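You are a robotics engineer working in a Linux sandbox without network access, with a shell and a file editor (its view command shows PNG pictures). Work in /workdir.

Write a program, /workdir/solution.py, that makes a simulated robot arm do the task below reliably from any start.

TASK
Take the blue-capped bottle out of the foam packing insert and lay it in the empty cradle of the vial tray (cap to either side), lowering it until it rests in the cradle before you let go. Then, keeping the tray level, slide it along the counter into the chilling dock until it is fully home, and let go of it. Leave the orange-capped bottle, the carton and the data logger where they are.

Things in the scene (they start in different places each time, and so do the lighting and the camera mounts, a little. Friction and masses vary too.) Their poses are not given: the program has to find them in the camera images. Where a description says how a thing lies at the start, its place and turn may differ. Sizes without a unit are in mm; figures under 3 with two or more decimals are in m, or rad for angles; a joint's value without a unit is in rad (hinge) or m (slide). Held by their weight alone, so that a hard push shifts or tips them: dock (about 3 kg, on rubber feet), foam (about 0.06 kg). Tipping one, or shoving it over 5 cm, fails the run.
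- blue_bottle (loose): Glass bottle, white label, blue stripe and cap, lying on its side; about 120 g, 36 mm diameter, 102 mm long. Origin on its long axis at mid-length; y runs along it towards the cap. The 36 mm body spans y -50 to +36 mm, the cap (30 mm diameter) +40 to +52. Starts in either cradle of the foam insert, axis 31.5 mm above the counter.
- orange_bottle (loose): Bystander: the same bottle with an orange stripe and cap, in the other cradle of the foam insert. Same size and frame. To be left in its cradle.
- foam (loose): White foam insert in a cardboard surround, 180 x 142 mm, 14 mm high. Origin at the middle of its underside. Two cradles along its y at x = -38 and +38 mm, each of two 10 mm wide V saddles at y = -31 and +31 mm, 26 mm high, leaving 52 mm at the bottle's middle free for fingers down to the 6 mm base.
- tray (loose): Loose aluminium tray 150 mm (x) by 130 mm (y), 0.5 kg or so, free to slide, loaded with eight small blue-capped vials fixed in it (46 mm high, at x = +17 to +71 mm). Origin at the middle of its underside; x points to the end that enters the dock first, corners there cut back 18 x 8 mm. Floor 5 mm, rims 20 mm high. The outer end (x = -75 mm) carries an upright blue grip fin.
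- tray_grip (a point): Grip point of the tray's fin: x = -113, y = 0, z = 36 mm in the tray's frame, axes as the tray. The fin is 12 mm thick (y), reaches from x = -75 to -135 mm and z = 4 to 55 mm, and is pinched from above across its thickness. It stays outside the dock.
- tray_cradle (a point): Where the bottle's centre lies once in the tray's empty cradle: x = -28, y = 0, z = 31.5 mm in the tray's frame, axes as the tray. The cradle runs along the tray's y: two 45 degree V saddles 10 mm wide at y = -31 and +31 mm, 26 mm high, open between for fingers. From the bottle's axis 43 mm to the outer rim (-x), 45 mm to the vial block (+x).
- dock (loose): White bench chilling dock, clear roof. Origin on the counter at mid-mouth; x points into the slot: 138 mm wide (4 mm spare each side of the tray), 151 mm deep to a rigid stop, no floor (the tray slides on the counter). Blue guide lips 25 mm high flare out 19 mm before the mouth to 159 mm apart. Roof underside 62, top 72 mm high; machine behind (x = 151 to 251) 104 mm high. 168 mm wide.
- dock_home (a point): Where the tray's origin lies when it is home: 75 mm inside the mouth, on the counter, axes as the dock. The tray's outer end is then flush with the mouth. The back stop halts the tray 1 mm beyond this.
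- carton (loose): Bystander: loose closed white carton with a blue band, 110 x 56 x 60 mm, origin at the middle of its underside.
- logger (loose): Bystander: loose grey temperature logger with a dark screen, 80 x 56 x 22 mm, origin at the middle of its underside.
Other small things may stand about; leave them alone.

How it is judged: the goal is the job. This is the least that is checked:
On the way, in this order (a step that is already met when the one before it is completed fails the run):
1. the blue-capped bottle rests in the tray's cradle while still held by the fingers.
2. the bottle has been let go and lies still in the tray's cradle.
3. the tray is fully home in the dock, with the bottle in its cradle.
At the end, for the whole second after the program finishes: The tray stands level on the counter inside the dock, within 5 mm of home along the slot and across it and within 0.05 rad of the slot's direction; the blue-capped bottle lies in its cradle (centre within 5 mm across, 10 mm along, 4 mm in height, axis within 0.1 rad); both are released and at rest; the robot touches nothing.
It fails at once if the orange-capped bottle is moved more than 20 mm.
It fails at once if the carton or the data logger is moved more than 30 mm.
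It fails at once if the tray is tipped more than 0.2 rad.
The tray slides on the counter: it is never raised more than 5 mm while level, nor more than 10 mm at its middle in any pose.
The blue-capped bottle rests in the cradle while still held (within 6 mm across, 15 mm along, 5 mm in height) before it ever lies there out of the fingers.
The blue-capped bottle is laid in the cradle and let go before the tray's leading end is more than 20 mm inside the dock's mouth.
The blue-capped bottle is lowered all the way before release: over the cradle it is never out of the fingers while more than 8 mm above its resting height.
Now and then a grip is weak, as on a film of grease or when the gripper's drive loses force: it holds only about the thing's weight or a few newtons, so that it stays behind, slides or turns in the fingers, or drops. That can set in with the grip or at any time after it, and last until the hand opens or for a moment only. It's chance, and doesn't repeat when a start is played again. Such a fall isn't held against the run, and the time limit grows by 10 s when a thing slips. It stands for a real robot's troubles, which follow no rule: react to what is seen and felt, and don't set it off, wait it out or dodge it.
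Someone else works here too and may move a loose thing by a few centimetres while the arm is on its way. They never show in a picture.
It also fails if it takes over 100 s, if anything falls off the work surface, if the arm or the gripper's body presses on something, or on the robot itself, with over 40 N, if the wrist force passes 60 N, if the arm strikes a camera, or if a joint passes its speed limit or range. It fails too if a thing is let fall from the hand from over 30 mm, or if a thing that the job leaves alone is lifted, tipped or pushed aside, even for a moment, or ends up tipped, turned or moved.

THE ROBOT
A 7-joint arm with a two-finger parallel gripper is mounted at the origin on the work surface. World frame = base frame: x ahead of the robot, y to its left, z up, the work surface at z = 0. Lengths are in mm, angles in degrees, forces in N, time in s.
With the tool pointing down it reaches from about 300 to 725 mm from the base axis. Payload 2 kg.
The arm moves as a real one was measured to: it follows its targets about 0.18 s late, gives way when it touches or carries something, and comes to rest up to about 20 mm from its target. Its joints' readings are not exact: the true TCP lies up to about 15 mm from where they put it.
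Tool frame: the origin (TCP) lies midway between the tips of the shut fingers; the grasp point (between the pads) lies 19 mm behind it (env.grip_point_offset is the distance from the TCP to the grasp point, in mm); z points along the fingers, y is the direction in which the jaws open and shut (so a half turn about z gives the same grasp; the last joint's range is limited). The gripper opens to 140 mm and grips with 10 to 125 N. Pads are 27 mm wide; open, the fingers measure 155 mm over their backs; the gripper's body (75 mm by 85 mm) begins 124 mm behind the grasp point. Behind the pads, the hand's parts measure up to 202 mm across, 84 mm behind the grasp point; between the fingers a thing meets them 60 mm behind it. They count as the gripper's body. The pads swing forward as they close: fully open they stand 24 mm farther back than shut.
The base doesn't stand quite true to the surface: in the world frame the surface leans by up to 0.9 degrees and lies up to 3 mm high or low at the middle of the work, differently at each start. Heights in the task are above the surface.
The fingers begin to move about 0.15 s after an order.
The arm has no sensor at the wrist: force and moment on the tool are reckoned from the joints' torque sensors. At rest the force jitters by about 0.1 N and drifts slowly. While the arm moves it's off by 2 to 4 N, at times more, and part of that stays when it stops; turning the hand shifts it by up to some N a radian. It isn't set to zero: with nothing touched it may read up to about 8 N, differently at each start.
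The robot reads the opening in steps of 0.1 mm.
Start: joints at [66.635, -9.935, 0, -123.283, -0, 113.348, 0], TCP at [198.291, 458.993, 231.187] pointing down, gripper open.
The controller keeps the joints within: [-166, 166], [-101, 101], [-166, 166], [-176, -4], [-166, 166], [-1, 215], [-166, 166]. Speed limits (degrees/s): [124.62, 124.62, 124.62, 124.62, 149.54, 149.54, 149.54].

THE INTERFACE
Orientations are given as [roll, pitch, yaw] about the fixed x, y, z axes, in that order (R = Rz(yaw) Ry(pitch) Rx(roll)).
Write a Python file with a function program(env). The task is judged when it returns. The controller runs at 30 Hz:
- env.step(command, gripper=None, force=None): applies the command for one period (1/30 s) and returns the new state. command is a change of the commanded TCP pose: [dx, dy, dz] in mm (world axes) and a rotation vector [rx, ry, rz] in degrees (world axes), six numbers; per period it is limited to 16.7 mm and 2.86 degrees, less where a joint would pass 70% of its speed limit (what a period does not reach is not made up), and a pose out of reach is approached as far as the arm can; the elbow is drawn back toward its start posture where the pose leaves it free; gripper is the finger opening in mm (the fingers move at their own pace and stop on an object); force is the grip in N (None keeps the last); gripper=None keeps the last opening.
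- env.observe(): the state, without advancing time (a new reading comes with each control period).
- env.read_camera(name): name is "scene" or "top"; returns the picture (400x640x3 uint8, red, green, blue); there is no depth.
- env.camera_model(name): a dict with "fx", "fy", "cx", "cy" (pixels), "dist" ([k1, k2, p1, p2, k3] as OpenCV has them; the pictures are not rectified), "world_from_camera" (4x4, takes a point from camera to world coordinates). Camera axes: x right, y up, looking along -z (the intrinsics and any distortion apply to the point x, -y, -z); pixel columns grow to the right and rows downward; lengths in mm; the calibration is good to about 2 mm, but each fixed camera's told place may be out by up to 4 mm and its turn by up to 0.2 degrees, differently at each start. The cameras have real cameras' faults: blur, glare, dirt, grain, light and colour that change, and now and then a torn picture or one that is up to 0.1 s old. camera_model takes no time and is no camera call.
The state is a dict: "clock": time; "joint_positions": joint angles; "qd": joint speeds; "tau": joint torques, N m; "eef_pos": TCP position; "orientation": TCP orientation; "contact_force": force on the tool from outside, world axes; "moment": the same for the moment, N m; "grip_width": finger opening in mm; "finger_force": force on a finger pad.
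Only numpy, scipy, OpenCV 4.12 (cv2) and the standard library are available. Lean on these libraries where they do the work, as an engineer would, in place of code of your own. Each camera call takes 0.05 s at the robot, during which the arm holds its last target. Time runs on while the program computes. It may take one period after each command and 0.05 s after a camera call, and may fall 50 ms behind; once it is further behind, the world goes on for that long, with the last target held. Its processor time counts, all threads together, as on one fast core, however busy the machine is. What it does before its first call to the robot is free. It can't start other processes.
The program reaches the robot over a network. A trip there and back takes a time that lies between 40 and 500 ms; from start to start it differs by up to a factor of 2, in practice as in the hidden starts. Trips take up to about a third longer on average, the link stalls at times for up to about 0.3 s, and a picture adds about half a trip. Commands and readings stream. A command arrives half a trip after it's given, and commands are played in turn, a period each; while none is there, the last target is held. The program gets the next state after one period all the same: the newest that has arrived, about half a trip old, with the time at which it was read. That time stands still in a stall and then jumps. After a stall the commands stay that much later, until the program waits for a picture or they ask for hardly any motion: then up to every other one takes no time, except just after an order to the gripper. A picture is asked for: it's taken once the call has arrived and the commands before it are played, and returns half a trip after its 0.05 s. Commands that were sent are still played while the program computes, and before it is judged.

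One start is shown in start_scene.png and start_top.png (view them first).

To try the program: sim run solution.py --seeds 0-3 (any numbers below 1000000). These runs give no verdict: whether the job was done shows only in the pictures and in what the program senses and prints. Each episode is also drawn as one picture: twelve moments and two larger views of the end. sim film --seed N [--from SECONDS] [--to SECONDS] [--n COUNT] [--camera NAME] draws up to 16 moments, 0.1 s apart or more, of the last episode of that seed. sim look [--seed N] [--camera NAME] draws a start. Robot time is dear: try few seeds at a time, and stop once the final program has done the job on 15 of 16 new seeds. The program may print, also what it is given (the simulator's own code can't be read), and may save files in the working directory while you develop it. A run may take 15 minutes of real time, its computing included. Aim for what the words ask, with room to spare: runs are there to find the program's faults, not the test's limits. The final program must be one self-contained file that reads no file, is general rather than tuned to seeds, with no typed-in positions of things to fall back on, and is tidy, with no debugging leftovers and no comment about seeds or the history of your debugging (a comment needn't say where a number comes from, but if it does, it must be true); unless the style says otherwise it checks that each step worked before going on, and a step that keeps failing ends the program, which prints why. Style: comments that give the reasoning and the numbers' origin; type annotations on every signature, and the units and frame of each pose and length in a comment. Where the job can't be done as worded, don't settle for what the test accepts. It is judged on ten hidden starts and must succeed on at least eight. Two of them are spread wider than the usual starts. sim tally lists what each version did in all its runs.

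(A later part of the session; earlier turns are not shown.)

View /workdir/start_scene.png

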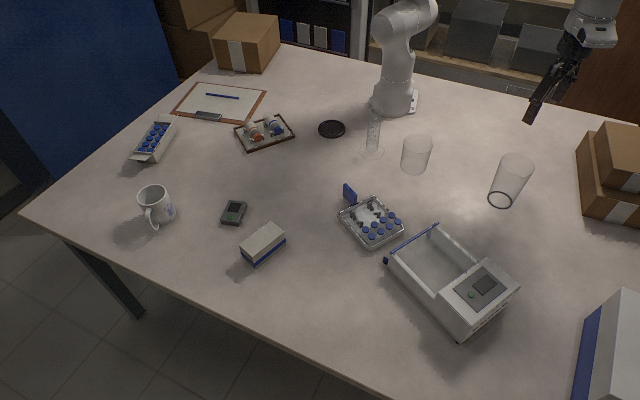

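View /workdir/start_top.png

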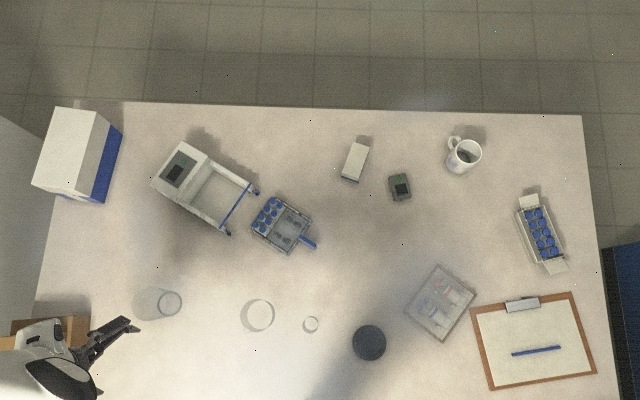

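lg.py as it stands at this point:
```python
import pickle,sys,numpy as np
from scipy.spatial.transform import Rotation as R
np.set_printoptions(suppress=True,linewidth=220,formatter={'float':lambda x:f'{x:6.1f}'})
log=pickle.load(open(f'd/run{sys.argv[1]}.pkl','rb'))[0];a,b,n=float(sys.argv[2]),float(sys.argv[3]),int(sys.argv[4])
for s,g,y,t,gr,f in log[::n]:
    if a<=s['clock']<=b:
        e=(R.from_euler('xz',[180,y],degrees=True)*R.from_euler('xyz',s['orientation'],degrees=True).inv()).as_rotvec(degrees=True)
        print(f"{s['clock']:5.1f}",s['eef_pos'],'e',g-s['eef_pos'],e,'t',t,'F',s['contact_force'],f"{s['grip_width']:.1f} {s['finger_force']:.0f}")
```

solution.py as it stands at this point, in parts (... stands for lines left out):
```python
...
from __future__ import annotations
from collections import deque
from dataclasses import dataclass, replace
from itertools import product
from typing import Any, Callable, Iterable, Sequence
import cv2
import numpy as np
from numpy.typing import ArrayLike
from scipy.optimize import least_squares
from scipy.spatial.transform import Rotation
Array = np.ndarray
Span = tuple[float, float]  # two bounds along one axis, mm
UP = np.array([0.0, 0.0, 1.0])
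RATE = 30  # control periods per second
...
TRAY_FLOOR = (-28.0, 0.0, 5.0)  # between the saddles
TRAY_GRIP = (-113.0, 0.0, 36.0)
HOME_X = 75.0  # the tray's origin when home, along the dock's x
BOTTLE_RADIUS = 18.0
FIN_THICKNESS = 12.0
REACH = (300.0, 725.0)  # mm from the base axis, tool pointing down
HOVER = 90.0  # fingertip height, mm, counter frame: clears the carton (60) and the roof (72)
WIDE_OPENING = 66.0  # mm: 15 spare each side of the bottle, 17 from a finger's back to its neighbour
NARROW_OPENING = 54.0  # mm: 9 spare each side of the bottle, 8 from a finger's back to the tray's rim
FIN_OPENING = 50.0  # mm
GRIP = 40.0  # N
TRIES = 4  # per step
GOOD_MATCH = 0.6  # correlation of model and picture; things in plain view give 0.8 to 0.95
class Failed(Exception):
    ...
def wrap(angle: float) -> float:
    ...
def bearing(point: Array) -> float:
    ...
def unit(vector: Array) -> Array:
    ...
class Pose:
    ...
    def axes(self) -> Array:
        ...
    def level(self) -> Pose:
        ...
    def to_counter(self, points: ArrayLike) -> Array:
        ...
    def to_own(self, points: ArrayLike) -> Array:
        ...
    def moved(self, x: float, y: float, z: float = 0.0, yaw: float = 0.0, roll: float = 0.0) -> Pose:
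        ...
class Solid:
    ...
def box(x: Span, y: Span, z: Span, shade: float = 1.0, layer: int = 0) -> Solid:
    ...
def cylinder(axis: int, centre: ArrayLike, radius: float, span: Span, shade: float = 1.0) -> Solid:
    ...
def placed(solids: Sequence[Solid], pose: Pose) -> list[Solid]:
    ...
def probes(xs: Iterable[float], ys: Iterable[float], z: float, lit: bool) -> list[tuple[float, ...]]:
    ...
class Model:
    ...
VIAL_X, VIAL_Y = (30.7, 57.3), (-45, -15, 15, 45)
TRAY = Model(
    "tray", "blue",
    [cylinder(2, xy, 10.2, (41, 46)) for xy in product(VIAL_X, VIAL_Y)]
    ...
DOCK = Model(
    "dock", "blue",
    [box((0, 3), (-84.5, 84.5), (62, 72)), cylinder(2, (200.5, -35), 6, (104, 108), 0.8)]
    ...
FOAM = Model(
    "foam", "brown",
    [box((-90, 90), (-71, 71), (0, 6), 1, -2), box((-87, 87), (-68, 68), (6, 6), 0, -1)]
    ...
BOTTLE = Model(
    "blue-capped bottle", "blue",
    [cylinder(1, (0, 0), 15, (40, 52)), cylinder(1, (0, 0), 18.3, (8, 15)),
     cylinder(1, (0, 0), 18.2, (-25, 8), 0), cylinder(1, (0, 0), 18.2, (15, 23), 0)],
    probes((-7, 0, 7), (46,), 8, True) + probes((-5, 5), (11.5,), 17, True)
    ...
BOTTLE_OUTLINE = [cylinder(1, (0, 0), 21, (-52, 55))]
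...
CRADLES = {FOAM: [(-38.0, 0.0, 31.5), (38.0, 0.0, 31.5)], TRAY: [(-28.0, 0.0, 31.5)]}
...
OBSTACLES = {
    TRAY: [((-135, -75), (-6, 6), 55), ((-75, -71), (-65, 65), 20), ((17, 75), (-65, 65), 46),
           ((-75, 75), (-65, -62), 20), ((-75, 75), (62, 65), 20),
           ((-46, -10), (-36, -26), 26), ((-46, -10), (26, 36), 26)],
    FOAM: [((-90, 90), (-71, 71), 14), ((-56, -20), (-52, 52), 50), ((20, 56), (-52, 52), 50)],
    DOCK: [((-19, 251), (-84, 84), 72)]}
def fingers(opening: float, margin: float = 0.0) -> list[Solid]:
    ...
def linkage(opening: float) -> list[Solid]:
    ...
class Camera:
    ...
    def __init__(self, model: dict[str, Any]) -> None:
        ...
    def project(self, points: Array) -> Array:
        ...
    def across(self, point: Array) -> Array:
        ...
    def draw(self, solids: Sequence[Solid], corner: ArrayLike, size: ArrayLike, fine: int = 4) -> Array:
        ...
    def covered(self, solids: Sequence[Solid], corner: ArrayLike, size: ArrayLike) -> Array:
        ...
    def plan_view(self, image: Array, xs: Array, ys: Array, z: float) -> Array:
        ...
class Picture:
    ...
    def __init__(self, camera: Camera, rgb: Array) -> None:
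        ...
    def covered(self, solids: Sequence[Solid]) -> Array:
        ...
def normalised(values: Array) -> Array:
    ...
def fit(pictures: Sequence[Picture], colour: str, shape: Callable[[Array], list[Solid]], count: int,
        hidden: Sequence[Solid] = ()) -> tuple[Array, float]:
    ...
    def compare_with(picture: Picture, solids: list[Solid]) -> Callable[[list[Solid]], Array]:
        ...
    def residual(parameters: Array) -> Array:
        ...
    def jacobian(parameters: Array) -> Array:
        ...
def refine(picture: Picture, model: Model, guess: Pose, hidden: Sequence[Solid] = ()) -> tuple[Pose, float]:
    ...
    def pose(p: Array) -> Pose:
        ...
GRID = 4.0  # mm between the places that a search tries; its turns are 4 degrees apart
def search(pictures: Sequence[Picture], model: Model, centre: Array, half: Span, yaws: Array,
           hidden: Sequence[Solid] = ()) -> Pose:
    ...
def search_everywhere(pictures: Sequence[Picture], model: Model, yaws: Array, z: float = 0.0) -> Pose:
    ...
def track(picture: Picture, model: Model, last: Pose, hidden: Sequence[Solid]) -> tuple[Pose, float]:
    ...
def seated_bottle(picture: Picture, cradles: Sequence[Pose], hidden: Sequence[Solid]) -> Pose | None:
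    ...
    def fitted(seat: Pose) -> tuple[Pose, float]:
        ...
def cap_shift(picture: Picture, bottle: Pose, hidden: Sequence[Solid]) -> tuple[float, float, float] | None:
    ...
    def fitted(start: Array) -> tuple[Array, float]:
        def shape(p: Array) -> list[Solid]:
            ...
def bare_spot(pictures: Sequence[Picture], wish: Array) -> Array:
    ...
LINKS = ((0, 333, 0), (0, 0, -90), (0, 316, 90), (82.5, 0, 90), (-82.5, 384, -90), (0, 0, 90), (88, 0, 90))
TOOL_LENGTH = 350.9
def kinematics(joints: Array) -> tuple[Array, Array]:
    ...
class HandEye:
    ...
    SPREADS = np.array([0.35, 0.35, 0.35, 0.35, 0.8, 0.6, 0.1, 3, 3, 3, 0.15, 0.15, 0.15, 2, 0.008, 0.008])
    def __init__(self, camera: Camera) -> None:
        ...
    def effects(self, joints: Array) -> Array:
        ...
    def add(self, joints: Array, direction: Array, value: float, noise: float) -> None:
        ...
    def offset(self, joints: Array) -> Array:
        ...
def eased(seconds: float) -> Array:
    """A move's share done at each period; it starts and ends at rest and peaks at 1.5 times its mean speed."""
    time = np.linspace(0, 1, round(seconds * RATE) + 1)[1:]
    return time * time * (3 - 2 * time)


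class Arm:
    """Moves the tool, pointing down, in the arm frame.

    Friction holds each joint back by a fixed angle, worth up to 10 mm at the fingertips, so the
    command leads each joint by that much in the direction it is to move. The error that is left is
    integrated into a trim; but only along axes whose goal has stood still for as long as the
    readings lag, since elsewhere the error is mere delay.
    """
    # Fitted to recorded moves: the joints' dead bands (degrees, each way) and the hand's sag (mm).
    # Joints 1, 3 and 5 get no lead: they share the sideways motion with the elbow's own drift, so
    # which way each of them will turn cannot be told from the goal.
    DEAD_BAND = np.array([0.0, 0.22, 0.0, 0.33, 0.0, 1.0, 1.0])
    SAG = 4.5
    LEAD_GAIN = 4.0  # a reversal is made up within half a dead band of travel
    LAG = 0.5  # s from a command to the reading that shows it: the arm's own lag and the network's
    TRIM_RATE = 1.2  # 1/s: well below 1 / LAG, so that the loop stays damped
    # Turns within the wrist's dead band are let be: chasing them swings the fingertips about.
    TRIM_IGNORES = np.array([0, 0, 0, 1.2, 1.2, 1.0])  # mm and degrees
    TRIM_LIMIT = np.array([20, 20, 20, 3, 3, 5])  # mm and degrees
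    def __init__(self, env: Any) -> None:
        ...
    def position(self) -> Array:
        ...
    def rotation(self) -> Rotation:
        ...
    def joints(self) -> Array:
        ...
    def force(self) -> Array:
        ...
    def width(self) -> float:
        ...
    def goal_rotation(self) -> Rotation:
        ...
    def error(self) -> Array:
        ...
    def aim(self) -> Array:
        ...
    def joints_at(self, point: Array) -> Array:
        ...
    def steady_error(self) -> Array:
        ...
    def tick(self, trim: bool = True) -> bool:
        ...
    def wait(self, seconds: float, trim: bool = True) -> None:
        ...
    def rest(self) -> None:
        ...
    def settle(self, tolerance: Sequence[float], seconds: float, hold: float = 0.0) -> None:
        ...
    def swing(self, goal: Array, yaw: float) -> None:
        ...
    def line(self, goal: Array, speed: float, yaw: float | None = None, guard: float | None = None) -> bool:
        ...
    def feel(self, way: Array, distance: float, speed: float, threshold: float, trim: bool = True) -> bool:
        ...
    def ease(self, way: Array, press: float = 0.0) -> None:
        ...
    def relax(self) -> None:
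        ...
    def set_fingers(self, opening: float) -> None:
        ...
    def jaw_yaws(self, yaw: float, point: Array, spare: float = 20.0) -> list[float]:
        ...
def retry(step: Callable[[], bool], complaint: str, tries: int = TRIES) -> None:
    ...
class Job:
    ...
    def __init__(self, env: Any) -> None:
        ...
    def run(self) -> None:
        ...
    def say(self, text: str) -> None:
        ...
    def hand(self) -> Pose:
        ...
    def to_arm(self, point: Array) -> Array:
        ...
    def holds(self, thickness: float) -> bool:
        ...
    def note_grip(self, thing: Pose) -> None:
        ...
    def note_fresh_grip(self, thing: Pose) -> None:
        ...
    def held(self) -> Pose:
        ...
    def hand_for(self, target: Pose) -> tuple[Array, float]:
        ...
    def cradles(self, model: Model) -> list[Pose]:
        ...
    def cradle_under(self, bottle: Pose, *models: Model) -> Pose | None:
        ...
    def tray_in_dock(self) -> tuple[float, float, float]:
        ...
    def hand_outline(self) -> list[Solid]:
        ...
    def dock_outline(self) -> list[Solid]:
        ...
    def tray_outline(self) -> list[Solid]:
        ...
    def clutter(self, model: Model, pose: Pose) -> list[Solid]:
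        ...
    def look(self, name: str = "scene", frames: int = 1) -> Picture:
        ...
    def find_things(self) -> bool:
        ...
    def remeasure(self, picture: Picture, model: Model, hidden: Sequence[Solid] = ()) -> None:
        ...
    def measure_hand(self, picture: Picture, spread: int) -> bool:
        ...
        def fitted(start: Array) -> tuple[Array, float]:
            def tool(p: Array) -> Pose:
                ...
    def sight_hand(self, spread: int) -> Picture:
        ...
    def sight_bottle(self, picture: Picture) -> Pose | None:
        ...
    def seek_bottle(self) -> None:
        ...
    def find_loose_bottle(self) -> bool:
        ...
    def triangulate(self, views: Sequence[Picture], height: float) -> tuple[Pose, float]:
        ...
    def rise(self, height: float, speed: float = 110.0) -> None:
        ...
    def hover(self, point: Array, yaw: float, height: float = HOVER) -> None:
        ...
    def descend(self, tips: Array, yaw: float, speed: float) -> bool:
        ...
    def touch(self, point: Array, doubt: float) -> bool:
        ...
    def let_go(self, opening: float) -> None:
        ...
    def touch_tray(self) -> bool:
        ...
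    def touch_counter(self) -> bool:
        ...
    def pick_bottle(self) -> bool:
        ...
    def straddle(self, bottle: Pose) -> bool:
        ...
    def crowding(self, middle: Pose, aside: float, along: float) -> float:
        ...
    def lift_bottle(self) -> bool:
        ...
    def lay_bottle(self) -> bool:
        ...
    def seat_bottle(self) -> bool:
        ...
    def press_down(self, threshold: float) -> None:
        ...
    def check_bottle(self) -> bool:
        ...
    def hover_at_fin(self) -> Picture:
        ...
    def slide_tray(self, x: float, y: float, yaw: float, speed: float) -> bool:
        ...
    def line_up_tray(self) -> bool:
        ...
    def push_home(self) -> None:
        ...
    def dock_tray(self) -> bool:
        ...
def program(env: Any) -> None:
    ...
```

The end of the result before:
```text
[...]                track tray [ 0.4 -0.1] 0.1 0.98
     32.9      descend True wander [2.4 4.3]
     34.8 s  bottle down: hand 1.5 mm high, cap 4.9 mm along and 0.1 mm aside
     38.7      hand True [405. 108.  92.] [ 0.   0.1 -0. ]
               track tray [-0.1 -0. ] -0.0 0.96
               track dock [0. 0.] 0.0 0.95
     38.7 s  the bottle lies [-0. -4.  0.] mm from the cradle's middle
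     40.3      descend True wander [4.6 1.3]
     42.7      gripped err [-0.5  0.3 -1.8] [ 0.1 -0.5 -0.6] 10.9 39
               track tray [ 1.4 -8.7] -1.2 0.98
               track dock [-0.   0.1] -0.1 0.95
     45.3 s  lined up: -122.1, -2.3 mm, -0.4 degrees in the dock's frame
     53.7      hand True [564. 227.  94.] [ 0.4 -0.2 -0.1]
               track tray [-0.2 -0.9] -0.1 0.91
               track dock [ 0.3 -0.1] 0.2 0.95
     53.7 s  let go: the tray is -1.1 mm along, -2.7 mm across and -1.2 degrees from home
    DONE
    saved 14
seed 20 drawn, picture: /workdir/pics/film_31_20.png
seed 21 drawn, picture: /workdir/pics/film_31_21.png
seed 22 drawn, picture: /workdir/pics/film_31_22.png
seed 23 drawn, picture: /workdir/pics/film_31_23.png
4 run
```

```bash
cd /workdir && export OMP_NUM_THREADS=1; python3 lg.py 14 42.5 52 6; echo; python3 lg.py 15 42.5 50.5 6
```

View /workdir/pics/film_31_23.png

```text
 42.6 [ 414.2   98.9   18.7] e [  -0.1   -0.7    1.8] [   0.1   -0.5   -0.7] t [  -0.9    0.3   -7.0    0.3    0.8   -0.0] F [  -1.2   -0.4    3.2] 10.9 39
 42.8 [ 414.2   98.8   18.6] e [   2.0   -2.6    0.0] [   0.1   -0.5    0.1] t [  -0.8    0.2   -5.0    0.3    0.8   -0.0] F [  -2.9    0.1    3.7] 10.9 39
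 43.0 [ 414.2   98.8   18.6] e [   8.8   -8.9    0.1] [   0.1   -0.5    2.3] t [  -0.9    0.0   -5.0    0.3    0.8   -0.0] F [  -2.7    0.2    3.5] 10.9 39
 43.2 [ 414.3   98.8   18.7] e [  17.3  -16.9    0.1] [   0.1   -0.5    5.1] t [  -1.0   -0.1   -5.0    0.3    0.8   -0.0] F [  -3.9   -0.1    3.4] 10.9 39
 43.4 [ 414.9   97.3   18.8] e [  24.4  -22.6    0.1] [   0.1   -0.5    6.7] t [  -1.0   -0.1   -5.0    0.3    0.8   -0.0] F [  -5.0   -0.1    2.0] 10.9 40
 43.6 [ 418.0   91.7   18.8] e [  25.3  -20.6    0.2] [   0.1   -0.5    5.5] t [  -0.8    0.1   -5.0    0.3    0.8   -0.0] F [  -5.8    0.7    2.8] 10.9 40
 43.8 [ 423.8   84.4   19.1] e [  19.6  -13.4   -0.1] [   0.1   -0.6    2.9] t [  -0.4    0.6   -5.0    0.3    0.8   -0.0] F [  -4.7   -0.0    0.8] 10.9 40
 44.0 [ 431.4   77.3   19.1] e [  12.0   -6.3   -0.2] [   0.1   -0.7    0.6] t [   0.4    0.9   -5.0    0.3    0.8    0.0] F [  -3.6    1.0    3.5] 10.9 40
 44.2 [ 436.1   73.8   19.2] e [   7.3   -2.8   -0.2] [   0.1   -0.7   -0.4] t [   1.8   -0.2   -5.0    0.3    0.8    0.0] F [  -4.4   -1.6    4.2] 10.9 39
 44.4 [ 436.6   73.7   19.2] e [   6.8   -2.7   -0.3] [   0.2   -0.7   -0.5] t [   3.2   -0.8   -5.0    0.3    0.8    0.0] F [  -5.0   -2.4    3.7] 10.9 39
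 44.6 [ 436.7   73.5   19.3] e [   6.7   -2.5   -0.4] [   0.2   -0.8   -0.6] t [   4.7   -1.5   -5.0    0.3    0.8    0.0] F [  -4.9   -1.7    2.8] 10.9 39
 45.5 [ 443.3   70.6   19.3] e [   0.3    0.9   -0.3] [   0.2   -0.7   -0.6] t [   6.1   -2.0   -5.0    0.3    0.8    0.0] F [  -4.3   -0.1    2.8] 10.9 40
 45.8 [ 443.3   70.6   19.3] e [   3.3    7.6   -0.2] [   0.2   -0.6    0.4] t [   6.1   -2.0   -5.0    0.3    0.8    0.0] F [  -4.5   -0.2    2.6] 10.9 40
 46.0 [ 443.4   70.6   19.4] e [   4.9    9.5   -0.3] [   0.2   -0.7    0.3] t [   6.1   -1.9   -5.0    0.3    0.8    0.0] F [  -5.5   -2.6    2.7] 10.9 39
 46.1 [ 445.7   71.5   19.4] e [   6.5   13.0   -0.3] [   0.2   -0.8    0.0] t [   5.7   -1.7   -5.0    0.3    0.8    0.0] F [  -5.9   -1.6    3.3] 10.9 39
 46.3 [ 447.9   72.7   19.4] e [  10.3   18.4   -0.4] [   0.2   -0.7   -0.0] t [   5.0   -1.0   -5.0    0.3    0.8    0.0] F [  -5.4   -0.8    2.8] 10.9 39
 46.5 [ 451.4   75.8   19.4] e [  14.4   23.8   -0.4] [   0.2   -0.7    0.5] t [   4.1   -0.2   -5.0    0.3    0.8    0.0] F [  -5.8   -2.1    2.3] 10.9 39
 46.7 [ 456.1   80.6   19.4] e [  18.6   28.9   -0.5] [   0.2   -0.7    0.7] t [   3.2    0.7   -5.0    0.3    0.8    0.0] F [  -4.0   -3.1    2.9] 10.9 39
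 47.0 [ 464.1   89.6   19.4] e [  20.5   30.9   -0.5] [   0.2   -0.6    0.8] t [   2.2    1.5   -5.0    0.3    0.8    0.0] F [  -2.9   -2.1    2.4] 10.9 39
 47.1 [ 471.8   99.4   19.5] e [  23.5   32.9   -0.6] [   0.2   -0.6    0.8] t [   1.3    2.4   -5.0    0.3    0.8    0.0] F [  -3.7   -3.3    3.1] 10.9 39
 47.4 [ 479.8  111.7   19.7] e [  26.6   32.9   -0.9] [   0.2   -0.8    0.8] t [   0.6    3.0   -5.0    0.3    0.8    0.0] F [  -4.5   -1.3    1.3] 10.9 39
 47.5 [ 489.6  124.5   19.6] e [  27.7   32.4   -0.9] [   0.1   -0.7    0.8] t [   0.3    3.2   -5.0    0.3    0.8    0.0] F [  -3.0   -1.1    2.7] 10.9 39
 47.7 [ 499.1  136.5   19.7] e [  29.0   32.4   -1.0] [   0.1   -0.7    0.9] t [   0.2    3.3   -5.0    0.3    0.8    0.0] F [  -2.9   -3.1    2.9] 10.9 39
 48.0 [ 510.9  150.8   19.9] e [  27.5   29.5   -1.2] [   0.0   -0.8    0.9] t [   0.2    3.3   -5.0    0.3    0.8    0.0] F [  -3.0   -1.5    3.5] 10.9 39
 48.1 [ 520.5  162.0   20.0] e [  27.2   28.6   -1.4] [  -0.0   -0.8    1.0] t [   0.4    3.1   -5.0    0.3    0.8    0.0] F [  -2.1   -2.6    1.7] 10.9 39
 48.3 [ 531.1  173.9   20.1] e [  24.7   25.6   -1.6] [  -0.1   -0.8    1.0] t [   0.6    3.0   -5.0    0.3    0.8    0.0] F [  -2.1   -4.0    2.3] 10.9 39
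 48.5 [ 539.4  183.0   20.2] e [  22.8   23.8   -1.7] [  -0.1   -0.9    1.0] t [   0.8    2.8   -5.0    0.3    0.8    0.0] F [  -2.1   -2.6    3.2] 10.9 39
 48.7 [ 549.0  193.1   20.3] e [  17.9   18.8   -1.8] [  -0.1   -0.9    1.0] t [   0.9    2.6   -5.0    0.3    0.8    0.0] F [  -3.2   -1.9    2.5] 10.9 39
 48.9 [ 555.5  199.9   20.4] e [  13.9   14.8   -1.9] [  -0.1   -0.9    1.0] t [   1.1    2.5   -5.0    0.3    0.8    0.0] F [  -1.9   -0.5    5.1] 10.9 39
 49.1 [ 561.4  206.0   20.4] e [   8.4    9.1   -1.9] [  -0.1   -0.9    1.0] t [   1.1    2.5   -5.0    0.3    0.8    0.0] F [  -4.3   -1.4    5.8] 10.9 39
 49.4 [ 564.4  208.9   20.4] e [   5.4    6.2   -1.9] [  -0.2   -0.9    1.0] t [   1.3    2.7   -5.0    0.3    0.8    0.0] F [  -3.5   -3.1    5.4] 10.9 39
 49.5 [ 565.1  209.6   20.5] e [   6.0    7.0   -2.0] [  -0.2   -0.9    1.0] t [   1.9    3.4   -5.0    0.3    0.8    0.0] F [  -3.8   -3.9    5.5] 10.9 39
 49.8 [ 565.2  209.7   20.5] e [   7.4    8.7   -2.0] [  -0.1   -1.0    1.0] t [   1.9    3.5   -5.0    0.3    0.8    0.0] F [  -4.0   -3.7    4.9] 10.9 39
 49.9 [ 566.5  211.1   20.5] e [   7.8    9.1   -2.0] [  -0.2   -1.0    1.0] t [   1.9    3.5   -5.0    0.3    0.8    0.0] F [  -4.3   -2.2    4.0] 10.9 39
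 50.1 [ 568.4  213.5   20.5] e [   7.4    8.5   -2.0] [  -0.2   -0.9    1.0] t [   1.9    3.5   -5.0    0.3    0.8    0.0] F [  -4.3   -1.6    3.5] 10.9 39
 50.2 [ 568.9  214.1   20.5] e [   8.5    9.8   -2.0] [  -0.2   -0.9    1.0] t [   1.9    3.5   -5.0    0.3    0.8    0.0] F [  -4.7   -1.2    3.2] 10.9 39
 50.5 [ 571.6  217.4   20.5] e [   7.4    8.2   -2.0] [  -0.2   -0.9    1.0] t [   1.9    3.5   -5.0    0.3    0.8    0.0] F [  -4.4   -3.5    2.5] 10.9 39
 50.8 [ 571.8  217.6   20.7] e [   8.8    9.8   -2.2] [  -0.1   -1.1    1.0] t [   1.9    3.5   -5.0    0.3    0.8    0.0] F [  -4.3   -4.8    2.5] 10.9 39
 51.0 [ 571.9  217.6   20.9] e [  10.3   11.6   -2.4] [  -0.1   -1.2    1.0] t [   1.9    3.5   -5.0    0.3    0.8    0.0] F [  -4.8   -5.0    2.6] 10.9 39
 51.1 [ 571.9  217.6   21.0] e [  11.8   13.5   -2.5] [  -0.0   -1.4    1.0] t [   1.9    3.5   -5.0    0.3    0.8    0.0] F [  -6.6   -6.4    2.9] 10.9 39
 51.3 [ 572.0  217.6   21.1] e [  13.4   15.3   -2.6] [   0.1   -1.5    1.0] t [   1.9    3.5   -5.0    0.3    0.7    0.0] F [  -7.7   -7.0    3.1] 10.9 39
 51.5 [ 572.1  217.5   21.2] e [  -0.1    0.1   -2.7] [   0.2   -1.7    0.9] t [   2.7    4.3   -5.0    0.3    0.7    0.0] F [  -8.8   -7.8    3.7] 10.9 39
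 51.8 [ 572.2  217.2   21.2] e [  -0.2    0.3    0.0] [   0.3   -1.8   -0.0] t [   0.0    0.0    0.0   -0.2    1.7   -0.0] F [  -8.9   -6.9    4.1] 10.9 39
 52.0 [ 572.5  216.9   21.6] e [  -0.4    0.7   -0.4] [   0.3   -1.8   -0.0] t [   0.0    0.0    0.0   -0.2    1.7   -0.0] F [  -3.2   -0.4   -1.0] 14.9 0

 42.6 [ 476.2   50.6   17.2] e [   2.5   -0.5    0.0] [   0.3    0.1   -0.2] t [   3.8    0.3   -5.0    0.3    0.1   -0.0] F [  -0.5   -0.2   -1.9] 10.8 40
 43.3 [ 477.7   49.7   17.2] e [   3.2    7.5   -0.1] [   0.3    0.1    1.0] t [   4.0    0.3   -5.0    0.3    0.1   -0.0] F [  -0.6   -1.0   -1.7] 10.8 40
 43.5 [ 478.3   50.3   17.2] e [   3.6    8.5   -0.1] [   0.3    0.1    0.9] t [   4.2    0.2   -5.0    0.3    0.1   -0.0] F [  -0.5   -3.3   -2.1] 10.8 40
 43.7 [ 480.7   53.1   17.1] e [   3.8   10.4   -0.1] [   0.3    0.1    0.3] t [   4.1    0.3   -5.0    0.3    0.1   -0.0] F [  -1.1   -2.2    0.4] 10.9 40
 43.9 [ 482.3   54.6   17.2] e [   6.3   16.0   -0.1] [   0.3    0.1    0.2] t [   3.7    0.5   -5.0    0.3    0.1   -0.0] F [  -1.5   -2.2   -1.3] 10.8 40
 44.1 [ 484.3   57.2   17.1] e [   9.7   22.8   -0.1] [   0.2    0.1    0.4] t [   3.1    0.9   -5.0    0.3    0.1   -0.0] F [  -0.8   -2.0   -1.1] 10.8 40
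 44.3 [ 488.3   63.5   17.1] e [  12.1   27.6   -0.1] [   0.2    0.2    0.5] t [   2.5    1.2   -5.0    0.3    0.1   -0.0] F [  -3.0   -4.2   -1.7] 10.8 40
 44.5 [ 493.3   72.6   17.0] e [  14.3   31.1   -0.1] [   0.1    0.2    0.6] t [   1.8    1.6   -5.0    0.3    0.1   -0.0] F [  -3.1   -2.9   -0.9] 10.8 40
 44.7 [ 499.0   84.5   17.0] e [  16.3   32.6   -0.1] [   0.0    0.2    0.6] t [   1.2    1.9   -5.0    0.3    0.1   -0.0] F [  -3.3   -4.2   -1.8] 10.8 39
 44.9 [ 505.6   98.6   16.9] e [  17.8   32.7   -0.1] [  -0.1    0.2    0.7] t [   0.9    2.1   -5.0    0.3    0.1   -0.0] F [  -2.3   -3.3   -0.7] 10.8 39
 45.1 [ 512.1  112.0   16.9] e [  19.5   33.6   -0.2] [  -0.2    0.2    0.7] t [   0.8    2.2   -5.0    0.3    0.1   -0.0] F [  -0.6   -2.9   -2.0] 10.8 39
 45.3 [ 519.4  126.1   17.0] e [  20.3   33.7   -0.3] [  -0.2    0.1    0.8] t [   0.9    2.1   -5.0    0.3    0.1   -0.0] F [  -0.9   -3.1   -1.1] 10.8 39
 45.5 [ 527.1  140.6   17.0] e [  20.4   32.6   -0.4] [  -0.3    0.1    0.8] t [   1.2    2.0   -5.0    0.3    0.1   -0.0] F [  -0.5   -4.5   -1.1] 10.8 39
 45.5 [ 528.1  142.4   17.0] e [  26.6   43.3   -0.4] [  -0.3    0.0    0.8] t [   1.3    1.9   -5.0    0.3    0.1   -0.0] F [  -1.5   -4.6   -1.8] 10.8 39
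 45.9 [ 542.2  166.9   16.9] e [  18.9   30.0   -0.4] [  -0.5    0.0    0.9] t [   1.4    1.8   -5.0    0.3    0.1   -0.0] F [  -1.8   -0.8   -0.6] 10.8 39
 46.1 [ 544.8  170.2   17.1] e [  21.6   36.1   -0.6] [  -0.5   -0.1    0.9] t [   1.7    1.7   -5.0    0.3    0.1   -0.0] F [  -2.6   -2.4   -1.7] 10.8 39
 46.3 [ 549.2  177.8   17.2] e [  21.3   35.6   -0.7] [  -0.5   -0.1    1.0] t [   1.8    1.6   -5.0    0.3    0.1   -0.0] F [  -1.7   -1.9   -0.5] 10.8 39
 46.5 [ 557.0  192.6   17.1] e [  16.1   25.4   -0.7] [  -0.6   -0.1    1.0] t [   2.1    1.4   -5.0    0.3    0.1    0.0] F [  -2.1   -3.2   -0.5] 10.8 39
 46.7 [ 562.6  202.1   17.1] e [  11.5   17.5   -0.7] [  -0.6   -0.1    1.0] t [   2.3    1.3   -5.0    0.3    0.1    0.0] F [  -1.6   -3.6   -1.0] 10.8 39
 46.9 [ 567.0  209.0   17.2] e [   7.1   10.6   -0.7] [  -0.6   -0.2    1.0] t [   2.6    1.2   -5.0    0.3    0.1    0.0] F [  -1.6   -4.3   -0.4] 10.8 39
 47.1 [ 570.3  214.1   17.2] e [   4.1    6.3   -0.7] [  -0.6   -0.2    1.0] t [   3.4    2.1   -5.0    0.3    0.1    0.0] F [  -0.6   -4.5    0.7] 10.8 39
 47.3 [ 571.7  216.0   17.2] e [   3.9    6.5   -0.7] [  -0.6   -0.2    0.9] t [   3.5    2.0   -5.0    0.3    0.1    0.0] F [  -2.0   -4.4    0.5] 10.8 39
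 47.5 [ 572.0  216.3   17.2] e [   4.8    8.3   -0.7] [  -0.6   -0.2    0.9] t [   3.5    2.0   -5.0    0.3    0.1    0.0] F [  -1.6   -4.1    0.6] 10.8 39
 47.7 [ 572.7  217.2   17.3] e [   5.3    9.4   -0.8] [  -0.6   -0.2    0.9] t [   3.6    2.0   -5.0    0.3    0.1    0.0] F [  -1.7   -3.9   -0.5] 10.8 39
 47.9 [ 574.2  219.8   17.2] e [   4.9    9.0   -0.7] [  -0.7   -0.2    0.9] t [   3.5    2.0   -5.0    0.3    0.1    0.0] F [  -2.5   -4.1   -2.2] 10.8 39
 48.1 [ 575.4  221.9   17.2] e [   4.9    8.9   -0.7] [  -0.7   -0.2    0.9] t [   3.5    2.0   -5.0    0.3    0.1    0.0] F [  -2.0   -3.5   -1.0] 10.8 39
 48.3 [ 576.0  222.7   17.4] e [   5.5   10.2   -0.9] [  -0.6   -0.3    0.9] t [   3.5    2.0   -5.0    0.3    0.1    0.0] F [  -3.0   -4.4   -0.4] 10.8 39
 48.5 [ 576.1  222.8   17.6] e [   6.6   12.3   -1.1] [  -0.5   -0.5    0.9] t [   3.5    2.1   -5.0    0.3    0.1    0.0] F [  -3.4   -5.0    0.4] 10.8 39
 48.7 [ 576.2  222.8   17.8] e [   7.6   14.3   -1.4] [  -0.4   -0.6    0.8] t [   3.4    2.1   -5.0    0.3    0.1    0.0] F [  -3.8   -6.3    1.4] 10.8 39
 48.9 [ 576.4  222.8   18.0] e [   8.6   16.4   -1.5] [  -0.2   -0.7    0.8] t [   3.3    2.1   -5.0    0.3    0.1    0.0] F [  -4.8   -7.1    1.8] 10.8 39
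 49.1 [ 576.6  222.8   18.0] e [  -0.6    0.3   -1.6] [  -0.1   -0.8    0.7] t [   4.1    3.5   -5.0    0.3    0.1    0.0] F [  -5.5   -7.7    1.5] 10.8 39
 49.3 [ 576.9  222.7   18.1] e [  -0.4    0.1   -0.0] [  -0.0   -0.9   -0.1] t [   0.0    0.0    0.0    0.1    0.8   -0.0] F [  -6.3   -9.3    1.1] 10.8 39
 49.5 [ 577.0  222.3   18.0] e [  -0.5    0.5    0.1] [   0.1   -1.0   -0.1] t [   0.0    0.0    0.0    0.1    0.8   -0.0] F [  -5.4   -4.1    0.6] 10.8 39
 49.7 [ 577.2  222.2   18.2] e [  -0.6    0.6   -0.2] [   0.1   -0.9   -0.1] t [   0.0    0.0    0.0    0.1    0.8   -0.0] F [  -2.4   -1.1   -3.0] 24.9 0
 49.9 [ 577.2  222.2   18.2] e [  -0.6    0.6    3.0] [   0.1   -0.9   -0.1] t [  -0.0    0.0    0.0    0.1    0.8   -0.0] F [  -2.5   -1.3   -3.2] 50.0 0
 50.1 [ 577.2  222.2   18.2] e [  -0.6    0.6   22.8] [   0.1   -0.9   -0.1] t [  -0.2    0.2    0.0    0.1    0.8   -0.0] F [  -1.7   -0.7   -3.4] 50.0 0
 50.3 [ 577.5  222.3   18.9] e [  -0.9    0.5   48.8] [   0.1   -0.9   -0.1] t [  -0.3    0.3    0.0    0.1    0.8   -0.0] F [  -2.5    0.1   -4.7] 50.0 0
 50.5 [ 579.6  222.9   30.7] e [  -3.1   -0.2   56.8] [  -0.0   -0.6   -0.1] t [  -0.8    0.4    0.0    0.1    0.8   -0.0] F [  -1.4   -2.0   -2.9] 50.0 0
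```

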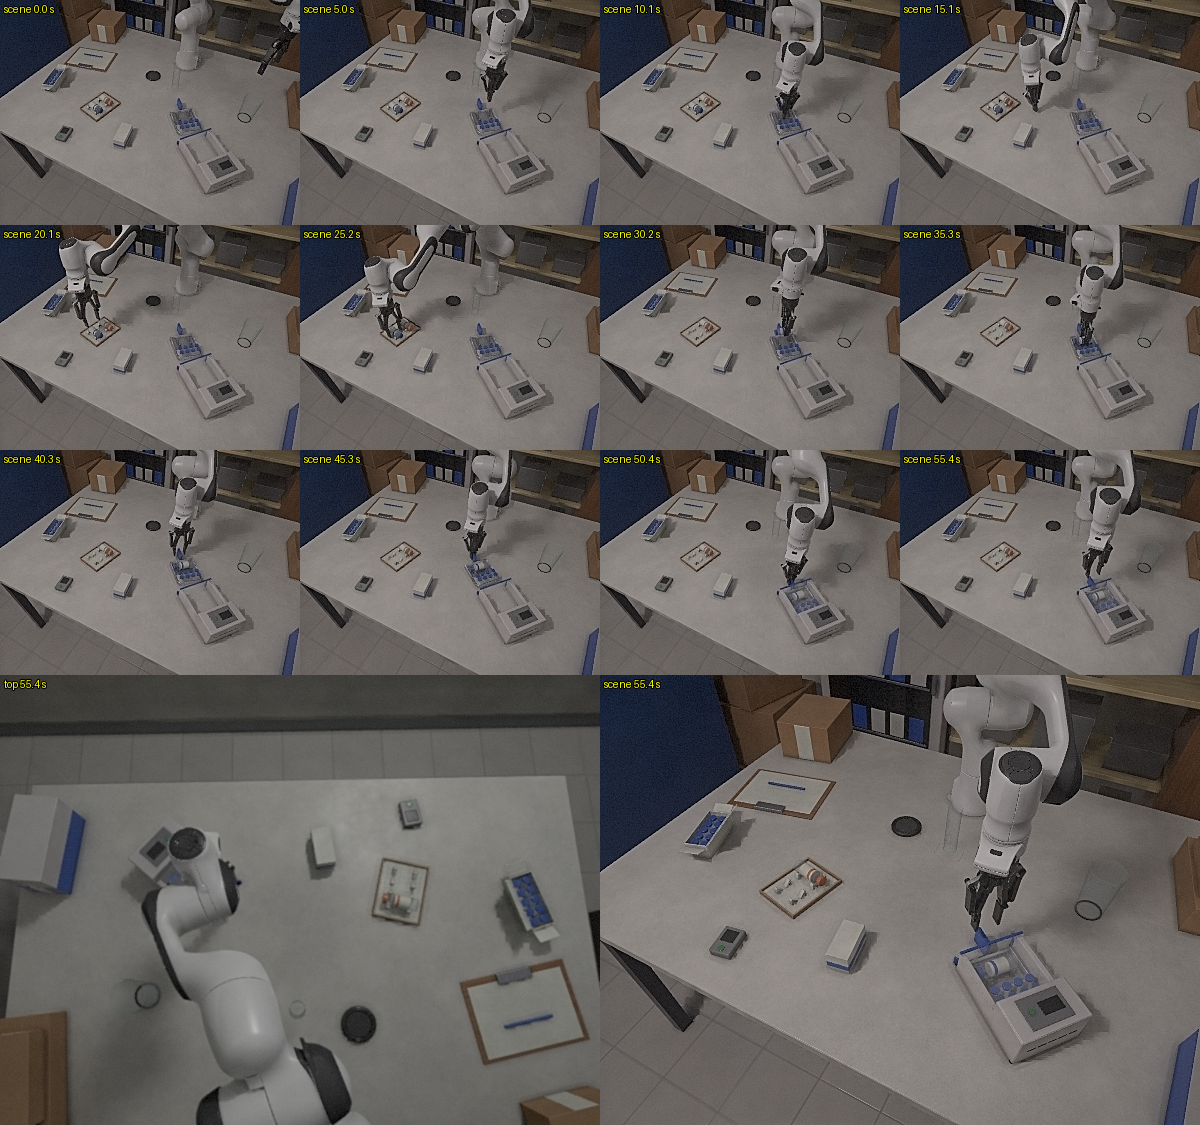

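```bash
cd /workdir && python3 - <<'E'
s=open('solution.py').read()
a='''    # Turns within the wrist's dead band are let be: chasing them swings the fingertips about.
    TRIM_IGNORES = np.array([0, 0, 0, 1.2, 1.2, 1.0])'''
b='''    # Tilts within the wrist's dead band are let be: chasing them swings the fingertips about.
    TRIM_IGNORES = np.array([0, 0, 0, 1.2, 1.2, 0.3])'''
assert a in s
open('solution.py','w').write(s.replace(a,b))
E
cat > f1.py <<'E'
def fault(j,g,f):
    # test rig: one injected loss of grip per job
    a=j.arm;t=a.state['clock'];st=j.__dict__.setdefault('_st',{})
    has=j.holds(36) and a.state['finger_force']>20
    z=j.hand().origin[2] if has and 't' not in st else 0
    dT=np.linalg.norm((a.position-j.at[TRAY].origin)[:2]) if TRAY in j.at else 999
    if 't' not in st:
        if MODE=='carry' and has and z>70 and -170<a.position[1]<0: st['t']=t
        if MODE=='lift' and has and z>30 and dT>200: st['t']=t
        if MODE=='tray' and has and z>70 and dT<110: st['t']=t
        if MODE=='fin' and j.holds(12) and a.state['finger_force']>20 and DOCK in j.at:
            st.setdefault('g',t)
            if t>st['g']+1.2: st['t']=t
        if 't' in st: print('FAULT',t)
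    if MODE=='fin':
        if 't' in st and g>20: st['over']=1
        return (15. if 't' in st and 'over' not in st else g),f
    return (48. if 't' in st and t<st['t']+.6 else g),f
E
for m in carry:2 lift:24 tray:25 fin:26; do (cat solution.py tail.py f1.py; echo "MODE='${m%:*}'") > devf.py; sim run devf.py --seeds ${m#*:} | grep -v "track\|hand True"; done
```

```text
seed 2: ran (64.15 s, 3.13 s of it while the program computed)
  peaks (forces smoothed over 0.04 s; joint_speed as a share of its limit): {'wrist_N': 9.43, 'joint_speed': 0.68}
  printed:
      1.1 s  tray at [518. 151.] mm, 32.9 degrees, match 0.89
      1.1 s  dock at [610. 232.] mm, 48.8 degrees, match 0.89
      1.1 s  foam at [ 570. -235.] mm, 170.6 degrees, match 0.93
      7.6      descend True wander [2.7 0.7]
     13.0      descend True wander [0.9 2.9]
     15.8 s  the fingertips are [-0.1 11.1 -1.3] mm from their reading
     21.2      descend True wander [0.5 3.7]
     24.4      gripped err [-0.5  0.3  0.8] [-0.5  0.2 -0.1] 33.9 40
     26.2 s  no firm grip on the bottle: letting go
     31.0      descend True wander [1.7 2.9]
     34.7      gripped err [-0.2  0.2  0. ] [-0.9  0.4 -0. ] 34.0 40
     36.5 s  bottle lifted, its cap 0.4 mm from where it should be
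    FAULT 37.7917
     39.9 s  the bottle has dropped
     44.7 s  the bottle is at [538.  54.  18.] mm
     52.8      descend True wander [4.7 2.4]
     54.0      gripped err [-5.9 -0.2  3.4] [-0.2  1.4 -0. ] 37.5 40
     55.8 s  bottle lifted, its cap 4.7 mm from where it should be
    ^^^^^^^^^^^^^^^^^^^^^^^^^^^^^^^^^^^^^^^^^^^^^^^^^^^
      File "/workdir/devf.py", line 688, in retry
        if not any(step() for _ in range(tries)):
               ~~~^^^^^^^^^^^^^^^^^^^^^^^^^^^^^^
      File "/workdir/devf.py", line 688, in <genexpr>
        if not any(step() for _ in range(tries)):
                   ~~~~^^
      File "/workdir/devf.py", line 1079, in <lambda>
        retry(lambda: not self.holds(2 * BOTTLE_RADIUS) or self.seat_bottle(), "the bottle will not seat in the tray")
                                                           ~~~~~~~~~~~~~~~~^^
      File "/workdir/devf.py", line 1090, in seat_bottle
        self.remeasure(self.look(), TRAY, placed(BOTTLE_OUTLINE, self.held()))
        ~~~~~~~~~~~~~~^^^^^^^^^^^^^^^^^^^^^^^^^^^^^^^^^^^^^^^^^^^^^^^^^^^^^^^^
      File "/workdir/devf.py", line 825, in remeasure
        raise Failed(f"the {model.name} is lost from sight")
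    program.Failed: the tray is lost from sight
    
    saved 18
seed 2 drawn, picture: /workdir/pics/film_32_2.png
1 run
seed 24: ran (64.58 s, 2.29 s of it while the program computed)
  peaks (forces smoothed over 0.04 s; joint_speed as a share of its limit): {'wrist_N': 14.61, 'joint_speed': 0.64}
  printed:
      1.3 s  tray at [506.  62.] mm, 43.8 degrees, match 0.92
      1.3 s  dock at [574. 165.] mm, 57.9 degrees, match 0.93
      1.3 s  foam at [ 611. -304.] mm, 7.7 degrees, match 0.95
      8.4      descend True wander [1.7 1.4]
     13.8      descend True wander [0.8 2.8]
     16.6 s  the fingertips are [ 0.6  8.6 -2.2] mm from their reading
     22.2      descend True wander [1.8 4.1]
     25.3      gripped err [-0.5  0.3  0.9] [-0.2  0.1  0.1] 33.9 40
    FAULT 26.1417
     27.1 s  bottle lifted, its cap 18.5 mm from where it should be
     28.5 s  no firm grip on the bottle: letting go
     33.1      descend True wander [0.9 0.6]
     34.4      gripped err [ 0.1 -1.   0.7] [-0.8 -0.6 -0.2] 33.9 40
     36.2 s  bottle lifted, its cap 1.4 mm from where it should be
     42.0      descend True wander [3.  4.2]
     44.2 s  bottle down: hand 1.6 mm high, cap -1.6 mm along and 0.6 mm aside
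     48.0 s  the bottle lies [0.  1.4 0. ] mm from the cradle's middle
     49.6      descend True wander [2.8 1.6]
     51.7      gripped err [-1.9 -0.2 -0.3] [-0.2  0.1  0.4] 10.7 40
     54.3 s  lined up: -122.6, 0.6 mm, -0.6 degrees in the dock's frame
     62.9 s  let go: the tray is 0.2 mm along, 0.5 mm across and -0.4 degrees from home
    DONE
    saved 19
seed 24 drawn, picture: /workdir/pics/film_33_24.png
1 run
seed 25: stopped at 100.01 s: out of time (100.01 s, 2.98 s of it while the program computed)
  peaks (forces smoothed over 0.04 s; joint_speed as a share of its limit): {'wrist_N': 15.16, 'joint_speed': 0.64}
  printed:
      1.4 s  tray at [518.  88.] mm, 63.0 degrees, match 0.97
      1.4 s  dock at [582. 209.] mm, 54.5 degrees, match 0.95
      1.4 s  foam at [ 529. -430.] mm, 171.0 degrees, match 0.94
      8.2      descend True wander [1.9 0.9]
     15.1      descend True wander [ 4.6 11.1]
     18.5 s  the fingertips are [-5.   6.  -5.3] mm from their reading
     23.9      descend True wander [0.5 4.4]
     27.0      gripped err [-0.4  0.7  0.5] [-0.5 -0.1 -0.3] 34.0 39
     29.0 s  bottle lifted, its cap 2.6 mm from where it should be
    FAULT 31.1917
     32.1 s  the bottle has dropped
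     37.4 s  the bottle is at [498.  67.  32.] mm
     44.9      descend True wander [2.1 0.3]
     47.3      gripped err [ 0.1  0.2 -0.9] [ 0.9 -0.3 -0.3] 34.0 40
     49.3 s  bottle lifted, its cap 8.3 mm from where it should be
     52.2 s  no firm grip on the bottle: letting go
     57.4      descend True wander [1.4 0.1]
     59.3      gripped err [-0.3 -0.  -0.2] [ 0.7 -0.5 -0.1] 34.0 39
     61.3 s  bottle lifted, its cap 7.3 mm from where it should be
     64.2 s  no firm grip on the bottle: letting go
     69.3      descend True wander [1.4 0.4]
     70.7      gripped err [-0.4  0.1  1.4] [ 0.7 -0.8 -0.1] 33.9 40
     72.7 s  bottle lifted, its cap 5.7 mm from where it should be
     76.0      descend True wander [2.1 0.6]
     79.4 s  bottle down: hand 1.8 mm high, cap 1.2 mm along and 0.1 mm aside
     83.2 s  the bottle lies [0.  0.2 0. ] mm from the cradle's middle
     85.4      descend True wander [3.8 3.9]
     87.4      gripped err [-0.9 -0.4 -0.4] [ 0.6 -0.6 -0.4] 10.8 40
     89.8 s  lined up: -124.0, -11.5 mm, -2.2 degrees in the dock's frame
     91.0 s  lined up: -123.3, 0.9 mm, 0.2 degrees in the dock's frame
seed 25 drawn, picture: /workdir/pics/film_34_25.png
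1 run
seed 26: ran (68.8 s, 2.4 s of it while the program computed)
  peaks (forces smoothed over 0.04 s; joint_speed as a share of its limit): {'wrist_N': 9.33, 'joint_speed': 0.64}
  printed:
      1.6 s  tray at [535. 149.] mm, 50.8 degrees, match 0.89
      1.6 s  dock at [592. 253.] mm, 62.3 degrees, match 0.89
      1.6 s  foam at [ 549. -219.] mm, 14.4 degrees, match 0.94
      9.8      descend True wander [5.7 5.8]
     16.0      descend True wander [1.5 7.2]
     19.6 s  the fingertips are [ 0.7 10.5 -0.8] mm from their reading
     24.1      descend True wander [1.5 0.3]
     28.0      gripped err [-0.3 -0.5 -1.5] [-0.  -0.4  0.2] 34.1 39
     30.1 s  bottle lifted, its cap 0.5 mm from where it should be
     35.8      descend True wander [4.5 3.8]
     38.0 s  bottle down: hand 0.5 mm high, cap 2.5 mm along and 0.7 mm aside
     42.2 s  the bottle lies [-0.  -2.2  0. ] mm from the cradle's middle
     43.8      descend True wander [4.6 3.2]
     46.1      gripped err [-1.   0.9 -1.8] [ 0.3 -0.2  0.4] 10.9 39
    FAULT 47.1833
     48.5 s  lined up: -116.8, -2.3 mm, -2.0 degrees in the dock's frame
     58.1 s  let go: the tray is -3.2 mm along, 1.3 mm across and 0.5 degrees from home
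     60.6      descend True wander [5.5 4.9]
     62.2      gripped err [-2.  -1.2  2.9] [-0.2  0.1 -0.2] 10.7 40
     67.0 s  let go: the tray is -1.3 mm along, -3.9 mm across and -0.6 degrees from home
    DONE
    saved 20
seed 26 drawn, picture: /workdir/pics/film_35_26.png
1 run
```

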